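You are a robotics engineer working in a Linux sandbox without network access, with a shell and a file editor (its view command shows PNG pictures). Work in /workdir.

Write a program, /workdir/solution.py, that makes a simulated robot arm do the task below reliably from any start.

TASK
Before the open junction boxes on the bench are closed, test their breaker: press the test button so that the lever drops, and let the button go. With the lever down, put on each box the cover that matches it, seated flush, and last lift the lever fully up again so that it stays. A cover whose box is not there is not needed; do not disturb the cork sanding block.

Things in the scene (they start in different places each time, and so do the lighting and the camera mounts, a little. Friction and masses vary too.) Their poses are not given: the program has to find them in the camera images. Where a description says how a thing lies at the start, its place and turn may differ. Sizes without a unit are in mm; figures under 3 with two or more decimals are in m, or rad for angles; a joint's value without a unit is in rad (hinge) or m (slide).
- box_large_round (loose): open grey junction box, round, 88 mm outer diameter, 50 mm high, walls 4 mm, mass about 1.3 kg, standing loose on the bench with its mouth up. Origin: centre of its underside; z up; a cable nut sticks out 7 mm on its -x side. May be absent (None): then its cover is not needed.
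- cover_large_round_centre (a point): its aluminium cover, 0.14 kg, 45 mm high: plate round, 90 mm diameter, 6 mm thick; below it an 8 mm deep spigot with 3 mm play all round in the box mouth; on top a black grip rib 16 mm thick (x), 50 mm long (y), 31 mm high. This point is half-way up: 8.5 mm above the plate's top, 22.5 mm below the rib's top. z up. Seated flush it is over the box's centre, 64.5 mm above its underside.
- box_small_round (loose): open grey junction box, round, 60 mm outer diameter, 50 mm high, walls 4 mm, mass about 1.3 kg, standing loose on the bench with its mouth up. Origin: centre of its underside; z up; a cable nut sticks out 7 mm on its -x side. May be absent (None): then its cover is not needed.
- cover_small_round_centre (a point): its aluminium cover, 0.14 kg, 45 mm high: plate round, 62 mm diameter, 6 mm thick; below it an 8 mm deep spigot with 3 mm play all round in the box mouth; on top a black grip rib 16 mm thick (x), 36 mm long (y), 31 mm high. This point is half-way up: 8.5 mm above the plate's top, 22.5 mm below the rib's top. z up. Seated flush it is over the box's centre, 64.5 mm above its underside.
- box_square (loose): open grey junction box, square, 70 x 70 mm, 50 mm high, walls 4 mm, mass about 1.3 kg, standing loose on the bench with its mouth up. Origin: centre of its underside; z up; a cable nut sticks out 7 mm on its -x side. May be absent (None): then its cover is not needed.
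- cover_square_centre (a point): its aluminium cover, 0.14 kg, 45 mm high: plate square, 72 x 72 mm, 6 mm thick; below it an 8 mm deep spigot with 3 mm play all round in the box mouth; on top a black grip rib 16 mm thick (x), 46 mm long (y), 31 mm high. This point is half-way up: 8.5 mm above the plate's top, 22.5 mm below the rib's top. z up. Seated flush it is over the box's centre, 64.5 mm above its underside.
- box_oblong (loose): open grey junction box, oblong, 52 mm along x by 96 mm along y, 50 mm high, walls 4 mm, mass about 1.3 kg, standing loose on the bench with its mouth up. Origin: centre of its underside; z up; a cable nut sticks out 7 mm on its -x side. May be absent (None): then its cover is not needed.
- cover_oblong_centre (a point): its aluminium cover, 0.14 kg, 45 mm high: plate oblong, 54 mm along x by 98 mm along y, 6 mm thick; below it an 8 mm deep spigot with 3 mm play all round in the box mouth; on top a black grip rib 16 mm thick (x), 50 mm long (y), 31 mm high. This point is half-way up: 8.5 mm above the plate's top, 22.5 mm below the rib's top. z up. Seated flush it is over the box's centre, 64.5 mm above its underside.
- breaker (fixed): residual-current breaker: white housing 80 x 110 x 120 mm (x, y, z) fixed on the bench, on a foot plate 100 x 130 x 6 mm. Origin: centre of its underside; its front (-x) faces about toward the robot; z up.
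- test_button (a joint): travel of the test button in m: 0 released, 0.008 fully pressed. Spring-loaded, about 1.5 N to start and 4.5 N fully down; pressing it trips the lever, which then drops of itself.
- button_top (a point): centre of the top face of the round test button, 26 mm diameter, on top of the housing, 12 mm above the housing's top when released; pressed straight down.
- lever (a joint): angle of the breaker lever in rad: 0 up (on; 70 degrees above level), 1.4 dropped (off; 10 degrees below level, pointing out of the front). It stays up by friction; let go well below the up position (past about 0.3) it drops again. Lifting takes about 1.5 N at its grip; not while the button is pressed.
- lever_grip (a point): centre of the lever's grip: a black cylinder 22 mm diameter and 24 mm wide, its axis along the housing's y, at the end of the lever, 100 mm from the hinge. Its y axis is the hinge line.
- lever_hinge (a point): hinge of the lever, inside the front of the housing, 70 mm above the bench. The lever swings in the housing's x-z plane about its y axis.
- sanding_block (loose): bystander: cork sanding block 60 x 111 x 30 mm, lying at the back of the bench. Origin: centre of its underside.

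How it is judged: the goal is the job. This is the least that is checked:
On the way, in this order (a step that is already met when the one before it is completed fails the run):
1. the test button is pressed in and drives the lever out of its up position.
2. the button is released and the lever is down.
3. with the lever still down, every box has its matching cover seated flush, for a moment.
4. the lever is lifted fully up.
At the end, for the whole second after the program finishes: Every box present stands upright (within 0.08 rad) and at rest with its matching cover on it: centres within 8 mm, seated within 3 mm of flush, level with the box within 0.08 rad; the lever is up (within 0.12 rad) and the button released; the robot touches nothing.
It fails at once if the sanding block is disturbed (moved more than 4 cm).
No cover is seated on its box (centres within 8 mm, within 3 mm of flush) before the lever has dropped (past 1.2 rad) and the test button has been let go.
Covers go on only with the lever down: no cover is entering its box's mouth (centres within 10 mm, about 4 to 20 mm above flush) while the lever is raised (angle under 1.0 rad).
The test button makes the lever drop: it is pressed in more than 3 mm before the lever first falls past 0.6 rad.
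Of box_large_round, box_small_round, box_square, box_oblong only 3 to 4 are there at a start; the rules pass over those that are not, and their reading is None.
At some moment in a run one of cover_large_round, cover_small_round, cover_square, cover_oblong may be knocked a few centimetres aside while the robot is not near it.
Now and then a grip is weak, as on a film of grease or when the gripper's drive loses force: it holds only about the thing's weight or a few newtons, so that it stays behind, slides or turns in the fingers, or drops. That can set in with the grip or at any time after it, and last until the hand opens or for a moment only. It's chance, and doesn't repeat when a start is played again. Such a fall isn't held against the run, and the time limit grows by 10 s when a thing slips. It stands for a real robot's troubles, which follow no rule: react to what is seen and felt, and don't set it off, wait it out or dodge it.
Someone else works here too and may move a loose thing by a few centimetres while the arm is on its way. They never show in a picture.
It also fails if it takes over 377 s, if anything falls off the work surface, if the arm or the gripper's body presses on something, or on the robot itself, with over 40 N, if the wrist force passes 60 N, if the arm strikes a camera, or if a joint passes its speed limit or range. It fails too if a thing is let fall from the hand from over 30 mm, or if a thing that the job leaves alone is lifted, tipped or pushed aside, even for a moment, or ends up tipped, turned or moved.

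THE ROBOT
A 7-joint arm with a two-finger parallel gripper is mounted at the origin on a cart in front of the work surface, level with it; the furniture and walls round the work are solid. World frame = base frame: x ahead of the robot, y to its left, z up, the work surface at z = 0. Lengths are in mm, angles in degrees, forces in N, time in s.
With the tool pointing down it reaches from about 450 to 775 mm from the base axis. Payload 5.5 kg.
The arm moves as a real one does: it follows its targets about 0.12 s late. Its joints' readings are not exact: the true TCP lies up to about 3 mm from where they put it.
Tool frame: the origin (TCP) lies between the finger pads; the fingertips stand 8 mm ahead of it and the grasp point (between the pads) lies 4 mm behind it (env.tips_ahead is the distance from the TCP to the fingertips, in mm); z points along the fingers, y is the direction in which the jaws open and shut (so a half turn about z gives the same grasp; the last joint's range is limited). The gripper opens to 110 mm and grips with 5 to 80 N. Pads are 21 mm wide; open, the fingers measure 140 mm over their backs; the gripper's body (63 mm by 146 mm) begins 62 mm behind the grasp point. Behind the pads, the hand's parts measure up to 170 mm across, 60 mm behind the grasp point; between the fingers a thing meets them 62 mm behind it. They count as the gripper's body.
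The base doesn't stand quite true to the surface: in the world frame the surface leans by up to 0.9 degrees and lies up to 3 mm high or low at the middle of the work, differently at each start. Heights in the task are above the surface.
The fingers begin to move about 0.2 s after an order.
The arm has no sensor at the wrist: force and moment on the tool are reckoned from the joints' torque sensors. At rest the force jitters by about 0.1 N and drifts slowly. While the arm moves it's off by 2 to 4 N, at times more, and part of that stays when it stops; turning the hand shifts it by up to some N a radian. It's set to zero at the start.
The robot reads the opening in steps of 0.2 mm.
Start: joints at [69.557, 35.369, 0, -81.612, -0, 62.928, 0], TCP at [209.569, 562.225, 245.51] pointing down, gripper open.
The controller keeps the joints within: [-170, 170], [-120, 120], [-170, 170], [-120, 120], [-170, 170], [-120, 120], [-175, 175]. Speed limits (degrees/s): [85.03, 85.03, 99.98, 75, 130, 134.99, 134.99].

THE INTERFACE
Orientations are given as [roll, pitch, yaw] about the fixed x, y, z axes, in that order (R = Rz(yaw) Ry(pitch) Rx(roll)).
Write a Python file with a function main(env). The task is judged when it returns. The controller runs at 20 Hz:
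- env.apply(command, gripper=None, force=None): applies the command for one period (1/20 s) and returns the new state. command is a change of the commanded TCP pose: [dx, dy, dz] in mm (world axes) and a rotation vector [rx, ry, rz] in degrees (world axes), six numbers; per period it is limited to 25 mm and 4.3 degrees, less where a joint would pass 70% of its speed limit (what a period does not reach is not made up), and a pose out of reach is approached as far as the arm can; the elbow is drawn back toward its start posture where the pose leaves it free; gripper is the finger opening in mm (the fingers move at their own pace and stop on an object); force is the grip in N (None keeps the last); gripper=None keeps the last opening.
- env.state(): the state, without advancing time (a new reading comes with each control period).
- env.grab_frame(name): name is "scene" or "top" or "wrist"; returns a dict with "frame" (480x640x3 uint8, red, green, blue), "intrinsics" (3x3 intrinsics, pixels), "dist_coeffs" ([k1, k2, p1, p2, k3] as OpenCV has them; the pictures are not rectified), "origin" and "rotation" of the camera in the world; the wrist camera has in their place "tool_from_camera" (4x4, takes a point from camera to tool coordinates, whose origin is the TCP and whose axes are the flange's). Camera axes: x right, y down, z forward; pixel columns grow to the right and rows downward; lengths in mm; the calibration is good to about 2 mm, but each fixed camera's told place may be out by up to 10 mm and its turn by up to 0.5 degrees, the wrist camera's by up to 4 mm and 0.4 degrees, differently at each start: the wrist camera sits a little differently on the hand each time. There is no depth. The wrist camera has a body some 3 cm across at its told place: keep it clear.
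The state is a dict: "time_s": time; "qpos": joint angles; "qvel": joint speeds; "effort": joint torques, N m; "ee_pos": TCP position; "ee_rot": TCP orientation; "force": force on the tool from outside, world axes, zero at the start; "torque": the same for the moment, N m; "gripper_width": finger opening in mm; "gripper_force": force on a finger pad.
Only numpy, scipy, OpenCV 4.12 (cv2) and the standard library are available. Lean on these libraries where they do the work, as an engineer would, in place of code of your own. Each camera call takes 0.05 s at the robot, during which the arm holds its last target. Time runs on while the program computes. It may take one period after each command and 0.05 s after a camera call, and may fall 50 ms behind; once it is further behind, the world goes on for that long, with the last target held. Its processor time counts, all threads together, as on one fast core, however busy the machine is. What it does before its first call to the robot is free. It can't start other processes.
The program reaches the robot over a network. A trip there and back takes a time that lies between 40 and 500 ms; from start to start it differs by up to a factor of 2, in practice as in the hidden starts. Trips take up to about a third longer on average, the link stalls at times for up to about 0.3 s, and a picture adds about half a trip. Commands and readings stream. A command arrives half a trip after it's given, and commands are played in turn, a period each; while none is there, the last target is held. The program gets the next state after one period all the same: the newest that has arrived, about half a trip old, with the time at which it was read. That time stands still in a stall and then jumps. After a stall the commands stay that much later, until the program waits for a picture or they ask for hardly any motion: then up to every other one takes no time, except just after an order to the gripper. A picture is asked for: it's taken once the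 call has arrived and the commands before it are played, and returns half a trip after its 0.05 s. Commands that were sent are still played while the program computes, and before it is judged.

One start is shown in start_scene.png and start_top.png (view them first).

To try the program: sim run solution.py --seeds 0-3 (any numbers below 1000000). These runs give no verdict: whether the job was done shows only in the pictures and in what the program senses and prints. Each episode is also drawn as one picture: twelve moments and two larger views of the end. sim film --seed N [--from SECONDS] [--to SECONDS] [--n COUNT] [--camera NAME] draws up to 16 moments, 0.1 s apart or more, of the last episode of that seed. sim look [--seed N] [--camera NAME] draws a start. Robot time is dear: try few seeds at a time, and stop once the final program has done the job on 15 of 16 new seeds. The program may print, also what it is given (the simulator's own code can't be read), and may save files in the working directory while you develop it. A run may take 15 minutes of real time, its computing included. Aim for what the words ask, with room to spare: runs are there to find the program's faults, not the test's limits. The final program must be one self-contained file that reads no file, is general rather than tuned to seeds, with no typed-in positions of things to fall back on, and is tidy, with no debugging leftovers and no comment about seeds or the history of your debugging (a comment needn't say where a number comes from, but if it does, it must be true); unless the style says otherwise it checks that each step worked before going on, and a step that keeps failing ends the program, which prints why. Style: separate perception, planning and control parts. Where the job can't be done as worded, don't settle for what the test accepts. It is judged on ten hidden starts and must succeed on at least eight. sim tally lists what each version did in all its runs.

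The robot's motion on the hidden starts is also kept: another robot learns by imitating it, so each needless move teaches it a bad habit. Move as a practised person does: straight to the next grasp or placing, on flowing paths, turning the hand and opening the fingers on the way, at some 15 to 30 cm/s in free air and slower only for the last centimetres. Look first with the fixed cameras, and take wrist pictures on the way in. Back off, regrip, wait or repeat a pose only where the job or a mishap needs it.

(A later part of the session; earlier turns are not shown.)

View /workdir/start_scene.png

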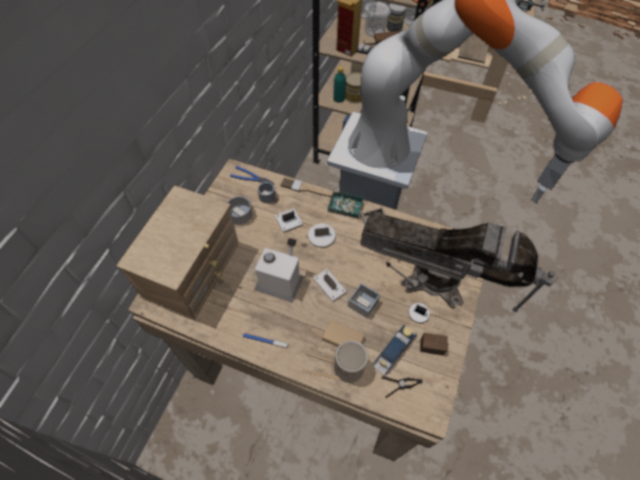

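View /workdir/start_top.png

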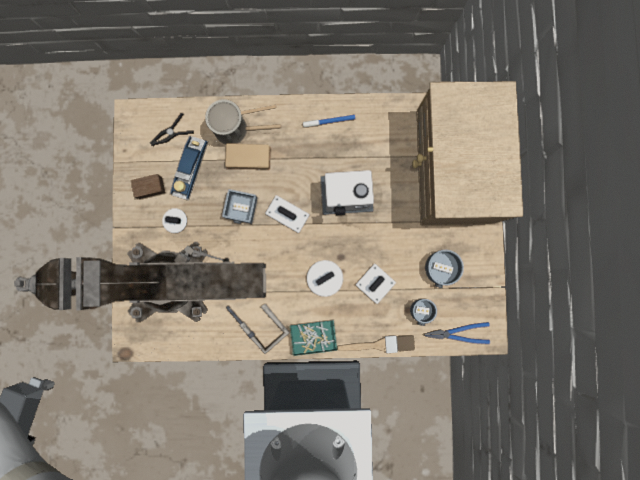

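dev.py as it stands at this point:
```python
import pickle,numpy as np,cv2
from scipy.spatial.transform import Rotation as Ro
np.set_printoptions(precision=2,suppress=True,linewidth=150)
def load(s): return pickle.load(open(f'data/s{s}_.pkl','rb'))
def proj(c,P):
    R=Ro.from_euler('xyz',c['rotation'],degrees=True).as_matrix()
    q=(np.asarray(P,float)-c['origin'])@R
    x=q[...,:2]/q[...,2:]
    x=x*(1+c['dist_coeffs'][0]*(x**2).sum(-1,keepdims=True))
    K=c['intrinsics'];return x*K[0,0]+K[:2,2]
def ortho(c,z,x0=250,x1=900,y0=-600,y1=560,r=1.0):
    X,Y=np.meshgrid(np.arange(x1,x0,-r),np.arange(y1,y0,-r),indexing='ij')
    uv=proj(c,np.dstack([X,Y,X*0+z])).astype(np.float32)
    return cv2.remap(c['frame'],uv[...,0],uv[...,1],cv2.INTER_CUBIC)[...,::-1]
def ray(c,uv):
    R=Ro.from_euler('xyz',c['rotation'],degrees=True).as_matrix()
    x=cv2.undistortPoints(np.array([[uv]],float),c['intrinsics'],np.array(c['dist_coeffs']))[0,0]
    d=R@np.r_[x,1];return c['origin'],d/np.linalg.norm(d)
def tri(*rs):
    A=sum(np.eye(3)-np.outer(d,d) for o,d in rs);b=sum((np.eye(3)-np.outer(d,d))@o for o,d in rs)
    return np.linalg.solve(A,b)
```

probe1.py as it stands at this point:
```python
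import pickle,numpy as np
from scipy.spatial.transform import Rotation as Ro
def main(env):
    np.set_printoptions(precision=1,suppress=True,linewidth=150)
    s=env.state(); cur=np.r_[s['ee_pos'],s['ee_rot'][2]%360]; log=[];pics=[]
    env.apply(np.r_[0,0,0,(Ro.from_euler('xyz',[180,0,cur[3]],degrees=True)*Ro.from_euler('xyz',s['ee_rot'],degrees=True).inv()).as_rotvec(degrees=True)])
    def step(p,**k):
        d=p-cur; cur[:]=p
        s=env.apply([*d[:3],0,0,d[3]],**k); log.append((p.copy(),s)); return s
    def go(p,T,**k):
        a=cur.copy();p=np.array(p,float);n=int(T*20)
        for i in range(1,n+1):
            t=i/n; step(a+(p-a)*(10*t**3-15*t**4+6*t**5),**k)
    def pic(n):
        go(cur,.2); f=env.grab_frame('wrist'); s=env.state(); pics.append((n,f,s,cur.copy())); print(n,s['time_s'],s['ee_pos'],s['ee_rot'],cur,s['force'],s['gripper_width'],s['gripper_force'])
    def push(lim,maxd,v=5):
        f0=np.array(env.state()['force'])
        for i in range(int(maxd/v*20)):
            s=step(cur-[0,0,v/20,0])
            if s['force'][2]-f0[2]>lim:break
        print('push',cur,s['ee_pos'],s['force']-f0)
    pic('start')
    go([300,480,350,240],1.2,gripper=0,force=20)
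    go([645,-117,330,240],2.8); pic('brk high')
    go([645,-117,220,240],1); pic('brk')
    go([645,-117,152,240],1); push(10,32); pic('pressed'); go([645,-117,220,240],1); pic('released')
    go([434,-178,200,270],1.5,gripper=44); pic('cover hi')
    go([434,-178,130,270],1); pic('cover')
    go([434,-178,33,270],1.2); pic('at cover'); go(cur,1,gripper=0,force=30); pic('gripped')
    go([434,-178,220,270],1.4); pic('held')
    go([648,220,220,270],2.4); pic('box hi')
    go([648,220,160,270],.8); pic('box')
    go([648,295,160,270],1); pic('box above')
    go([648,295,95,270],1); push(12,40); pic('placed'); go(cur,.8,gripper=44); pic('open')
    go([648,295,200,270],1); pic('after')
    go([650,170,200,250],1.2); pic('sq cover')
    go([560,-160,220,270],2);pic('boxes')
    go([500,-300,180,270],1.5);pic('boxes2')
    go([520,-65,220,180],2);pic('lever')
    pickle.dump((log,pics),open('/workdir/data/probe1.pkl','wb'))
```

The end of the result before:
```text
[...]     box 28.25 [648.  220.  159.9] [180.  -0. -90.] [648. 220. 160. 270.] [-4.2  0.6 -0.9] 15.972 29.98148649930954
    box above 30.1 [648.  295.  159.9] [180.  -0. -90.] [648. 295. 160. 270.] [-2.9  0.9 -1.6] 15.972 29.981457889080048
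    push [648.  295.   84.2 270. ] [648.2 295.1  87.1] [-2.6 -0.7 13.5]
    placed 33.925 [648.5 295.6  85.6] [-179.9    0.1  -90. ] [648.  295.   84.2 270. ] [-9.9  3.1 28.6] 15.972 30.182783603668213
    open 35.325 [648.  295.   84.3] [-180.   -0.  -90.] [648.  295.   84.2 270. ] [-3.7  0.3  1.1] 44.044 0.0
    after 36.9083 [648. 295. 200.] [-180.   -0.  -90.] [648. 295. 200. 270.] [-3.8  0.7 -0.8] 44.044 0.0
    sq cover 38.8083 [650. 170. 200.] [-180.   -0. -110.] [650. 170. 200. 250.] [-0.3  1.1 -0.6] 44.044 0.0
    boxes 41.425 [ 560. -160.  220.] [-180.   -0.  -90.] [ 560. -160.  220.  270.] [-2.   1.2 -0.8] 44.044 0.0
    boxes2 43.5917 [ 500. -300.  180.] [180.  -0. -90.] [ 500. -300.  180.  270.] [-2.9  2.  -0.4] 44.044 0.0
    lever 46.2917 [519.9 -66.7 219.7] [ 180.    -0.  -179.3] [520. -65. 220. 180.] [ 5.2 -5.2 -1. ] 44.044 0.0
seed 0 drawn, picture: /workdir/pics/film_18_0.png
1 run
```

```bash
cd /workdir; python3 - <<'E'
from dev import *
log,pics=pickle.load(open('data/probe1.pkl','rb'))
ims=[cv2.putText(f['frame'][...,::-1].copy(),n,(5,20),0,.7,(0,0,255),2) for n,f,s,c in pics]
print(len(ims))
cv2.imwrite('m.png',np.vstack([np.hstack(ims[i:i+3]) for i in range(1,10,3)]))
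ims.append(ims[0])
cv2.imwrite('m2.png',np.vstack([np.hstack(ims[i:i+3]) for i in range(10,22,3)]))
for p,s in log:
    t=s['time_s']
    if 7.5<t<12.8 or 32<t<35 or 19.7<t<20.8 : print(round(t,2),p[2].round(2),s['ee_pos'][2].round(2),s['force'],round(s['gripper_width'],1),round(s['gripper_force'],1))
E
```

View /workdir/m.png

View /workdir/m2.png

```text
20
Traceback (most recent call last):
  File "<stdin>", line 7, in <module>
ValueError: all the input array dimensions except for the concatenation axis must match exactly, but along dimension 1, the array at index 0 has size 1920 and the array at index 3 has size 1280
```

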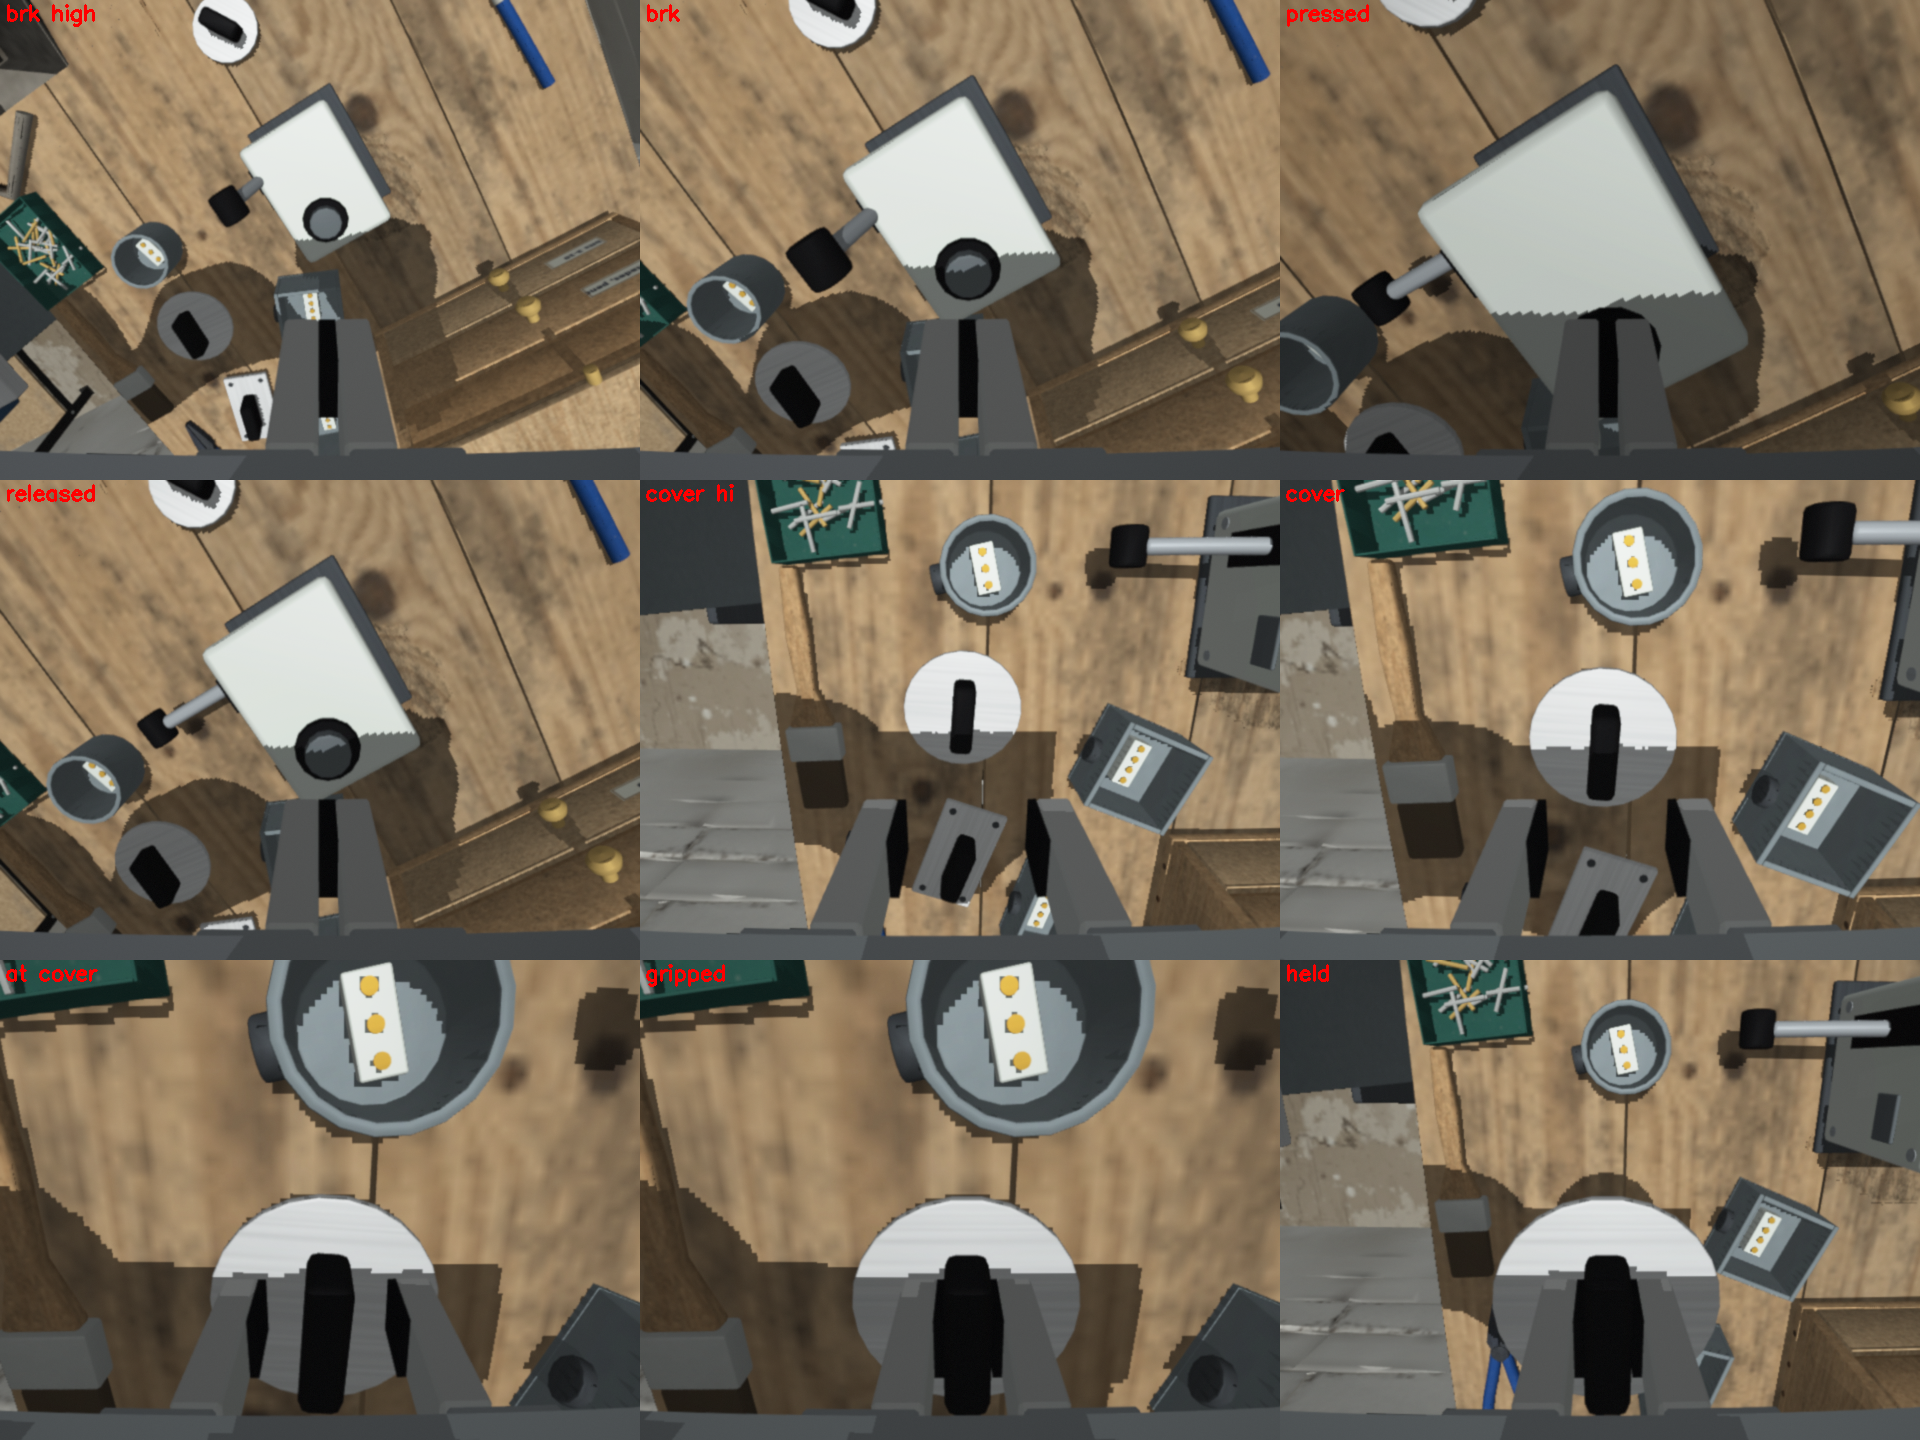

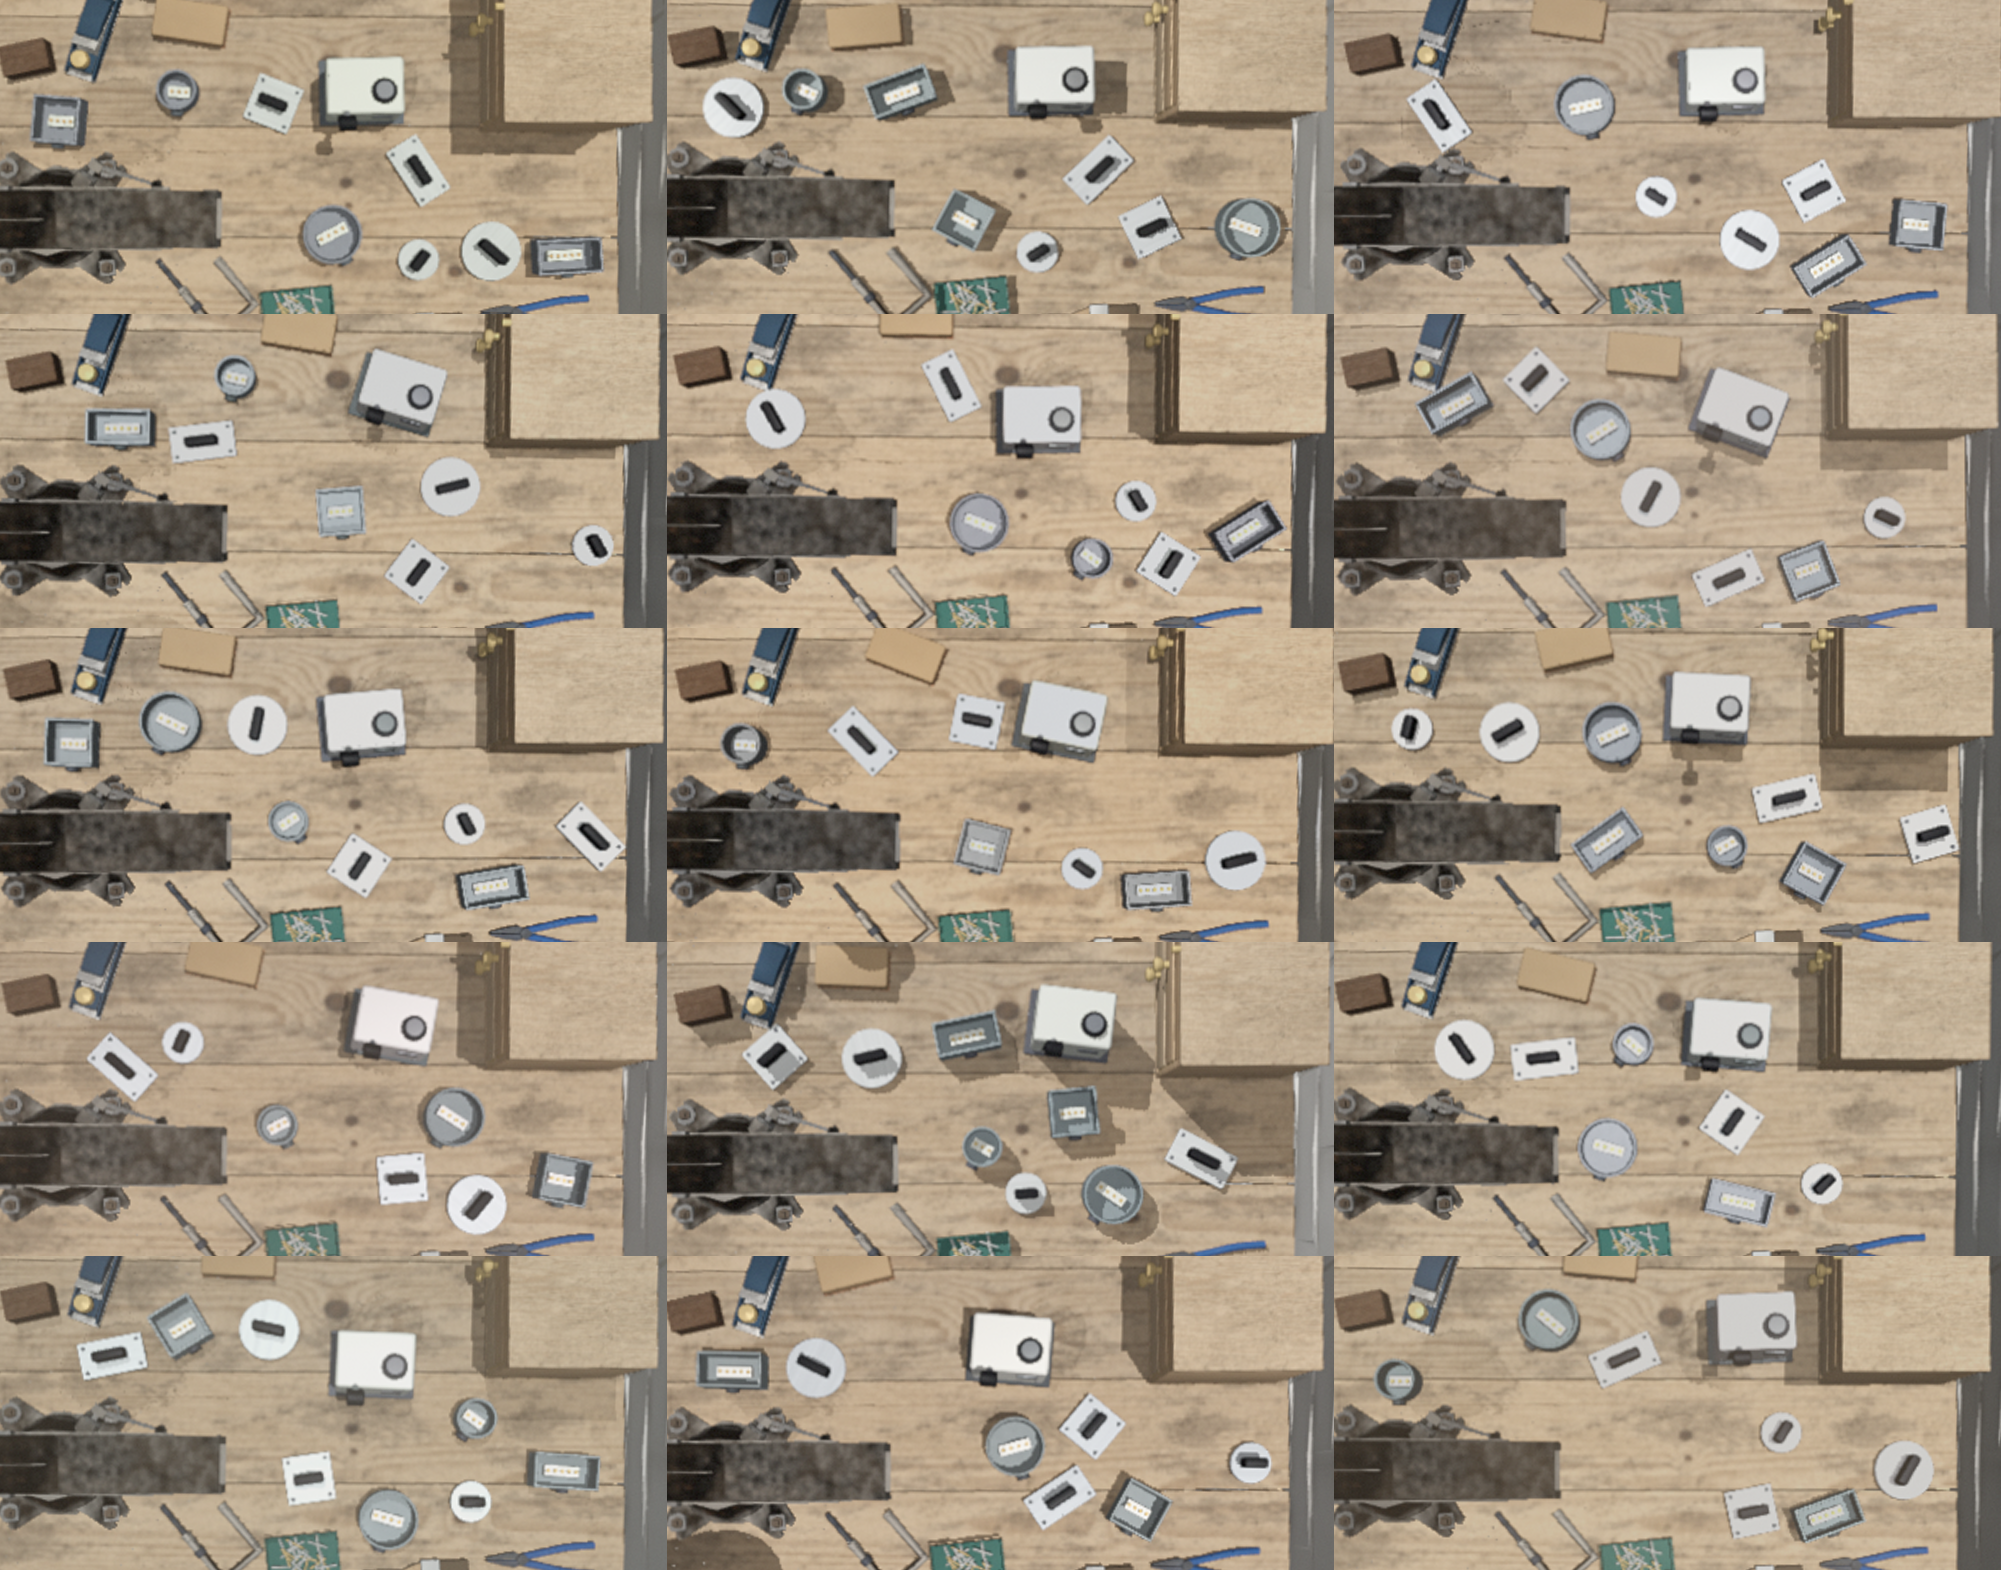

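```bash
cd /workdir; python3 - <<'E'
from dev import *
log,pics=pickle.load(open('data/probe1.pkl','rb'))
ims=[cv2.putText(f['frame'][...,::-1].copy(),n,(5,20),0,.7,(0,0,255),2) for n,f,s,c in pics]
ims+=[ims[0]]*2
cv2.imwrite('m2.png',np.vstack([np.hstack(ims[i:i+3]) for i in range(10,22,3)]))
for p,s in log:
    t=s['time_s']
    if 8.2<t<12.8 or 32.5<t<35 or 19.7<t<20.8 : print(round(t,2),p[2].round(2),s['ee_pos'][2].round(2),s['force'],round(s['gripper_width'],1),round(s['gripper_force'],1))
for p,s in log[30:100:4]: print(s['time_s'],p,s['ee_pos'],s['force'])
E
```

View /workdir/m2.png

```text
8.22 150.5 152.7 [0.41 0.1  0.02] 0.5 0.0
8.26 150.25 152.28 [ 0.51 -0.1   0.38] 0.5 0.0
8.31 150.0 151.96 [-0.11 -0.12  0.95] 0.5 0.0
8.37 149.75 151.65 [ 0.23 -0.53  0.84] 0.5 0.0
8.42 149.5 151.41 [-0.18 -0.24  0.96] 0.5 0.0
8.47 149.25 151.16 [ 0.1  -0.33  0.97] 0.5 0.0
8.52 149.0 150.91 [ 0.23 -0.39  0.78] 0.5 0.0
8.56 148.75 150.69 [0.33 0.23 1.01] 0.5 0.0
8.61 148.5 150.44 [ 0.25 -0.3   0.67] 0.5 0.0
8.67 148.25 150.16 [-0.07 -0.28  0.58] 0.5 0.0
8.72 148.0 149.9 [ 0.27 -0.3   0.73] 0.5 0.0
8.77 147.75 149.66 [ 0.45 -0.15  0.26] 0.5 0.0
8.82 147.5 149.41 [0.11 0.22 0.29] 0.5 0.0
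8.87 147.25 149.16 [0.34 0.15 0.51] 0.5 0.0
8.92 147.0 148.9 [ 0.29 -0.01  0.52] 0.5 0.0
8.95 146.75 148.74 [-0.12 -0.08  0.65] 0.5 0.0
9.0 146.5 148.49 [-0.   -0.35  0.67] 0.5 0.0
9.04 146.25 148.28 [-0.18 -0.51  0.43] 0.5 0.0
9.09 146.0 148.03 [-0.5  -0.51  0.48] 0.5 0.0
9.14 145.75 147.78 [-0.23 -0.42  0.44] 0.5 0.0
9.21 145.5 147.44 [-0.25 -0.71  0.63] 0.5 0.0
9.27 145.25 147.16 [-0.12 -0.35  1.2 ] 0.5 0.0
9.32 145.0 146.93 [-0.07 -0.37  1.02] 0.5 0.0
9.35 144.75 146.81 [ 0.46 -0.37  0.86] 0.5 0.0
9.4 144.5 146.59 [ 0.31 -0.37  0.57] 0.5 0.0
9.45 144.25 146.36 [-0.07 -0.36  0.49] 0.5 0.0
9.45 144.0 146.36 [-0.07 -0.36  0.49] 0.5 0.0
9.53 143.75 145.99 [ 0.57 -0.62  0.14] 0.5 0.0
9.62 143.5 145.53 [ 0.21 -0.81  0.32] 0.5 0.0
9.65 143.25 145.36 [-0.07 -1.14  0.56] 0.5 0.0
9.69 143.0 145.15 [ 0.2  -1.12  0.32] 0.5 0.0
9.74 142.75 144.91 [-0.06 -1.18  0.35] 0.5 0.0
9.8 142.5 144.61 [ 0.31 -1.28  0.35] 0.5 0.0
9.85 142.25 144.36 [ 0.69 -1.21  0.89] 0.5 0.0
9.91 142.0 144.07 [ 0.27 -1.51  1.2 ] 0.5 0.0
9.96 141.75 143.82 [ 0.33 -1.9   1.34] 0.5 0.0
10.01 141.5 143.57 [-0.13 -1.78  2.09] 0.5 0.6
10.06 141.25 143.35 [-0.09 -1.03  2.39] 0.5 0.6
10.12 141.0 143.07 [ 0.08 -0.88  2.69] 0.5 0.8
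10.17 140.75 142.84 [-0.17 -0.72  3.83] 0.5 1.3
10.22 140.5 142.63 [-0.57 -1.11  4.63] 0.5 1.9
10.27 140.25 142.41 [-0.53 -1.02  4.71] 0.5 2.0
10.29 140.0 142.29 [-0.46 -1.15  4.89] 0.5 2.0
10.34 139.75 142.05 [-0.72 -1.02  5.57] 0.5 2.3
10.41 139.5 141.72 [-0.71 -0.42  4.37] 0.5 1.7
10.46 139.25 141.44 [-0.11 -0.26  3.45] 0.5 1.4
10.51 139.0 141.17 [-0.23  0.15  3.62] 0.5 1.4
10.56 138.75 140.93 [-0.57  0.1   3.92] 0.5 1.5
10.62 138.5 140.64 [-0.4   0.11  4.08] 0.5 1.5
10.67 138.25 140.39 [ 0.21 -0.13  3.96] 0.5 1.5
10.72 138.0 140.13 [-0.06 -0.04  4.12] 0.5 1.4
10.77 137.75 139.88 [-0.3   0.31  3.82] 0.5 1.3
10.82 137.5 139.62 [-0.24  0.19  3.91] 0.5 1.3
10.87 137.25 139.38 [-0.33  0.45  4.15] 0.5 1.3
10.91 137.0 139.16 [-0.02  0.61  3.96] 0.5 1.4
10.96 136.75 138.92 [-0.21  0.68  3.44] 0.5 1.4
11.0 136.5 138.71 [0.06 0.77 3.21] 0.5 1.4
11.05 136.25 138.46 [-0.14  0.56  3.43] 0.5 1.5
11.12 136.0 138.13 [-0.8   0.27  3.2 ] 0.5 1.6
11.17 135.75 137.89 [-0.9   0.32  3.14] 0.5 1.6
11.21 135.5 137.69 [-0.75  0.48  3.07] 0.5 1.6
11.26 135.25 137.44 [-1.27  0.15  3.2 ] 0.5 1.7
11.31 135.0 137.18 [-1.39  0.44  2.99] 0.5 1.7
11.36 134.75 136.94 [-1.73  0.6   2.99] 0.5 1.8
11.38 134.5 136.82 [-1.75  0.62  3.28] 0.5 1.8
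11.39 134.25 136.78 [-1.5  0.6  3.4] 0.5 1.8
11.44 134.0 136.53 [-1.44  0.55  3.1 ] 0.5 1.8
11.51 133.75 136.2 [-1.38  0.78  3.07] 0.5 1.9
11.56 133.5 135.96 [-1.32  0.9   3.52] 0.5 1.9
11.67 133.25 135.44 [-2.34  1.23  7.95] 0.5 4.1
11.69 133.0 135.38 [-3.24  1.49 10.54] 0.5 5.3
11.74 133.0 135.28 [-4.45  1.71 14.74] 0.5 7.5
11.8 133.0 135.16 [-5.86  2.3  20.  ] 0.5 10.1
11.85 133.0 135.06 [-7.67  2.42 24.39] 0.5 12.4
11.9 133.0 134.96 [-8.78  2.8  28.76] 0.5 14.7
12.4 133.1 134.59 [-15.48   3.38  46.68] 0.5 23.5
12.43 133.74 134.59 [-15.3    3.5   46.32] 0.5 23.5
12.47 135.32 134.59 [-15.51   3.42  46.75] 0.5 23.5
12.55 138.04 134.58 [-15.38   3.31  46.66] 0.5 23.5
12.6 142.01 134.59 [-15.16   3.29  46.59] 0.5 23.5
12.65 147.19 134.6 [-15.24   3.37  46.2 ] 0.5 23.3
12.7 153.46 134.69 [-14.35   3.3   42.05] 0.5 21.3
12.74 160.62 134.93 [-11.03   2.71  31.47] 0.5 16.0
12.79 168.4 135.33 [-4.69  1.96 12.71] 0.5 6.9
19.75 33.0 33.0 [-3.41  0.47 -0.68] 44.0 0.0
19.8 33.0 33.0 [-3.3   0.77 -0.51] 44.0 0.0
19.85 33.0 33.0 [-3.43  0.52 -0.64] 44.0 0.0
19.9 33.0 32.99 [-3.51  0.6  -0.54] 44.0 0.0
19.96 33.0 33.0 [-3.35  0.59 -0.43] 44.0 0.0
20.01 33.0 33.0 [-3.52  0.58 -0.67] 44.0 0.0
20.05 33.0 33.0 [-3.48  0.53 -0.62] 44.0 0.0
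20.1 33.0 32.99 [-3.5   0.53 -0.51] 44.0 0.0
20.16 33.0 33.0 [-3.19  0.69 -0.56] 40.9 0.0
20.21 33.0 33.0 [-3.33  0.67 -0.69] 27.1 0.0
20.26 33.0 33.01 [-2.99  0.6   1.79] 16.0 30.0
20.31 33.0 33.02 [-3.59  0.72  0.66] 16.0 30.0
20.36 33.0 33.02 [-3.5   0.71  0.74] 16.0 30.0
20.41 33.0 33.02 [-3.61  0.71  0.75] 16.0 30.0
20.46 33.0 33.03 [-3.39  0.52  0.64] 16.0 30.0
20.51 33.0 33.02 [-3.33  0.56  0.59] 16.0 30.0
20.53 33.0 33.02 [-3.23  0.58  0.59] 16.0 30.0
20.58 33.0 33.03 [-3.46  0.61  0.73] 16.0 30.0
20.66 33.0 33.02 [-3.46  0.53  0.58] 16.0 30.0
20.71 33.0 33.02 [-3.35  0.66  0.46] 16.0 30.0
20.73 33.0 33.02 [-3.4   0.67  0.61] 16.0 30.0
20.75 33.0 33.02 [-3.27  0.45  0.78] 16.0 30.0
32.52 87.75 90.47 [-3.26  0.59 -1.19] 16.0 30.0
32.63 87.5 89.89 [-3.15 -0.47 -0.85] 16.0 30.0
32.68 87.25 89.64 [-3.25 -0.39 -0.41] 16.0 30.0
32.73 87.0 89.39 [-3.14  0.17 -0.34] 16.0 30.0
32.78 86.75 89.14 [-3.65 -0.14  0.08] 16.0 30.0
32.83 86.5 88.88 [-4.01  0.12 -0.05] 16.0 30.0
32.87 86.25 88.72 [-4.    0.14  0.05] 16.0 30.0
32.92 86.0 88.47 [-4.4  -0.07  0.03] 16.0 30.0
32.94 85.75 88.34 [-4.49  0.05  0.01] 16.0 30.0
32.99 85.5 88.09 [-4.21  0.04  0.29] 16.0 30.0
33.06 85.25 87.77 [-4.42  0.22  0.34] 16.0 30.0
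33.11 85.0 87.52 [-4.37  0.41  0.97] 16.0 30.0
33.17 84.75 87.31 [-4.78  0.46  5.44] 16.0 30.0
33.22 84.5 87.21 [-5.31  0.4   8.79] 16.0 30.0
33.29 84.25 87.06 [-6.3   0.46 13.27] 16.0 30.0
33.34 84.25 86.94 [-5.81  0.87 15.43] 16.0 30.0
33.39 84.25 86.82 [-6.72  1.25 17.87] 16.0 30.0
33.44 84.25 86.67 [-6.81  1.25 20.31] 16.0 30.0
33.48 84.25 86.57 [-7.11  1.64 20.97] 16.0 30.1
33.97 84.25 85.56 [-10.11   2.73  28.36] 16.0 30.2
34.02 84.25 85.56 [-9.96  2.83 28.36] 16.0 30.2
34.07 84.25 85.56 [-9.96  2.71 28.2 ] 16.0 30.2
34.12 84.25 85.55 [-9.74  2.78 28.47] 16.0 30.2
34.17 84.25 85.55 [-9.8   2.79 28.72] 16.0 30.2
34.23 84.25 85.56 [-9.72  2.64 28.45] 16.0 30.2
34.26 84.25 85.56 [-9.87  2.7  28.55] 16.0 30.2
34.29 84.25 85.56 [-9.77  2.77 28.4 ] 16.0 30.2
34.34 84.25 85.56 [-9.57  2.84 28.51] 16.0 30.2
34.39 84.25 85.12 [-3.43  0.65 -0.62] 20.8 0.0
34.39 84.25 85.12 [-3.43  0.65 -0.62] 20.8 0.0
34.39 84.25 85.12 [-3.43  0.65 -0.62] 20.8 0.0
34.58 84.25 84.25 [-3.57  0.1   1.1 ] 43.3 0.0
34.62 84.25 84.25 [-3.73  0.33  1.13] 43.8 0.0
34.67 84.25 84.25 [-3.72  0.4   1.26] 44.0 0.0
34.73 84.25 84.25 [-3.67  0.44  1.18] 44.0 0.0
34.77 84.25 84.25 [-3.72  0.43  1.16] 44.0 0.0
34.82 84.25 84.25 [-3.81  0.27  1.24] 44.0 0.0
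34.88 84.25 84.25 [-3.66  0.56  1.43] 44.0 0.0
34.92 84.25 84.24 [-3.33  0.27  1.25] 44.0 0.0
1.925 [300.49 479.15 349.97 240.  ] [295.15 484.61 344.28] [ 2.23 -0.11 -0.93]
2.1333 [305.54 470.42 349.68 240.  ] [299.83 480.21 349.77] [ 0.31  0.98 -2.52]
2.2917 [319.05 447.04 348.9  240.  ] [300.59 478.96 349.94] [-1.2   2.21 -2.  ]
2.5417 [342.52 406.43 347.54 240.  ] [306.37 468.92 349.59] [-0.69  1.85 -0.77]
2.6917 [375.48 349.39 345.62 240.  ] [315.42 453.39 349.08] [-1.11  1.02 -0.91]
2.9417 [415.96 279.34 343.28 240.  ] [343.51 405.27 347.5 ] [0.94 1.98 0.48]
3.1417 [460.96 201.47 340.67 240.  ] [376.71 348.34 345.61] [-0.88 -0.59 -0.67]
3.3333 [506.89 121.99 338.01 240.  ] [415.49 281.68 343.38] [ 0.08  1.53 -0.5 ]
3.5167 [550.05  47.3  335.5  240.  ] [456.46 211.03 341.02] [-0.25  0.82 -1.03]
3.725 [587.1  -16.8  333.36 240.  ] [504.14 128.57 338.3 ] [ 0.11  0.07 -1.32]
3.9333 [615.47 -65.91 331.71 240.  ] [549.04  50.6  335.74] [-0.74  0.58 -0.67]
4.125 [633.91 -97.81 330.64 240.  ] [584.65 -11.41 333.65] [ 1.56 -1.48 -0.49]
4.325 [ 642.86 -113.3   330.12  240.  ] [613.46 -61.87 331.91] [-0.88 -0.22 -1.49]
4.4917 [ 644.98 -116.97  330.    240.  ] [629.99 -90.89 330.87] [ 1.42 -0.82  0.25]
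4.7333 [ 645. -117.  330.  240.] [ 642.31 -112.42  330.1 ] [ 0.54 -0.08 -0.41]
5.3833 [ 645.   -117.    327.07  240.  ] [ 645.   -117.02  330.  ] [-0.14  0.65 -1.03]
5.5833 [ 645.   -117.    304.13  240.  ] [ 645.01 -116.99  329.92] [-0.34  0.35 -0.87]
5.8 [ 645.   -117.    264.76  240.  ] [ 645.07 -117.04  323.61] [-0.08  0.77  0.79]
```

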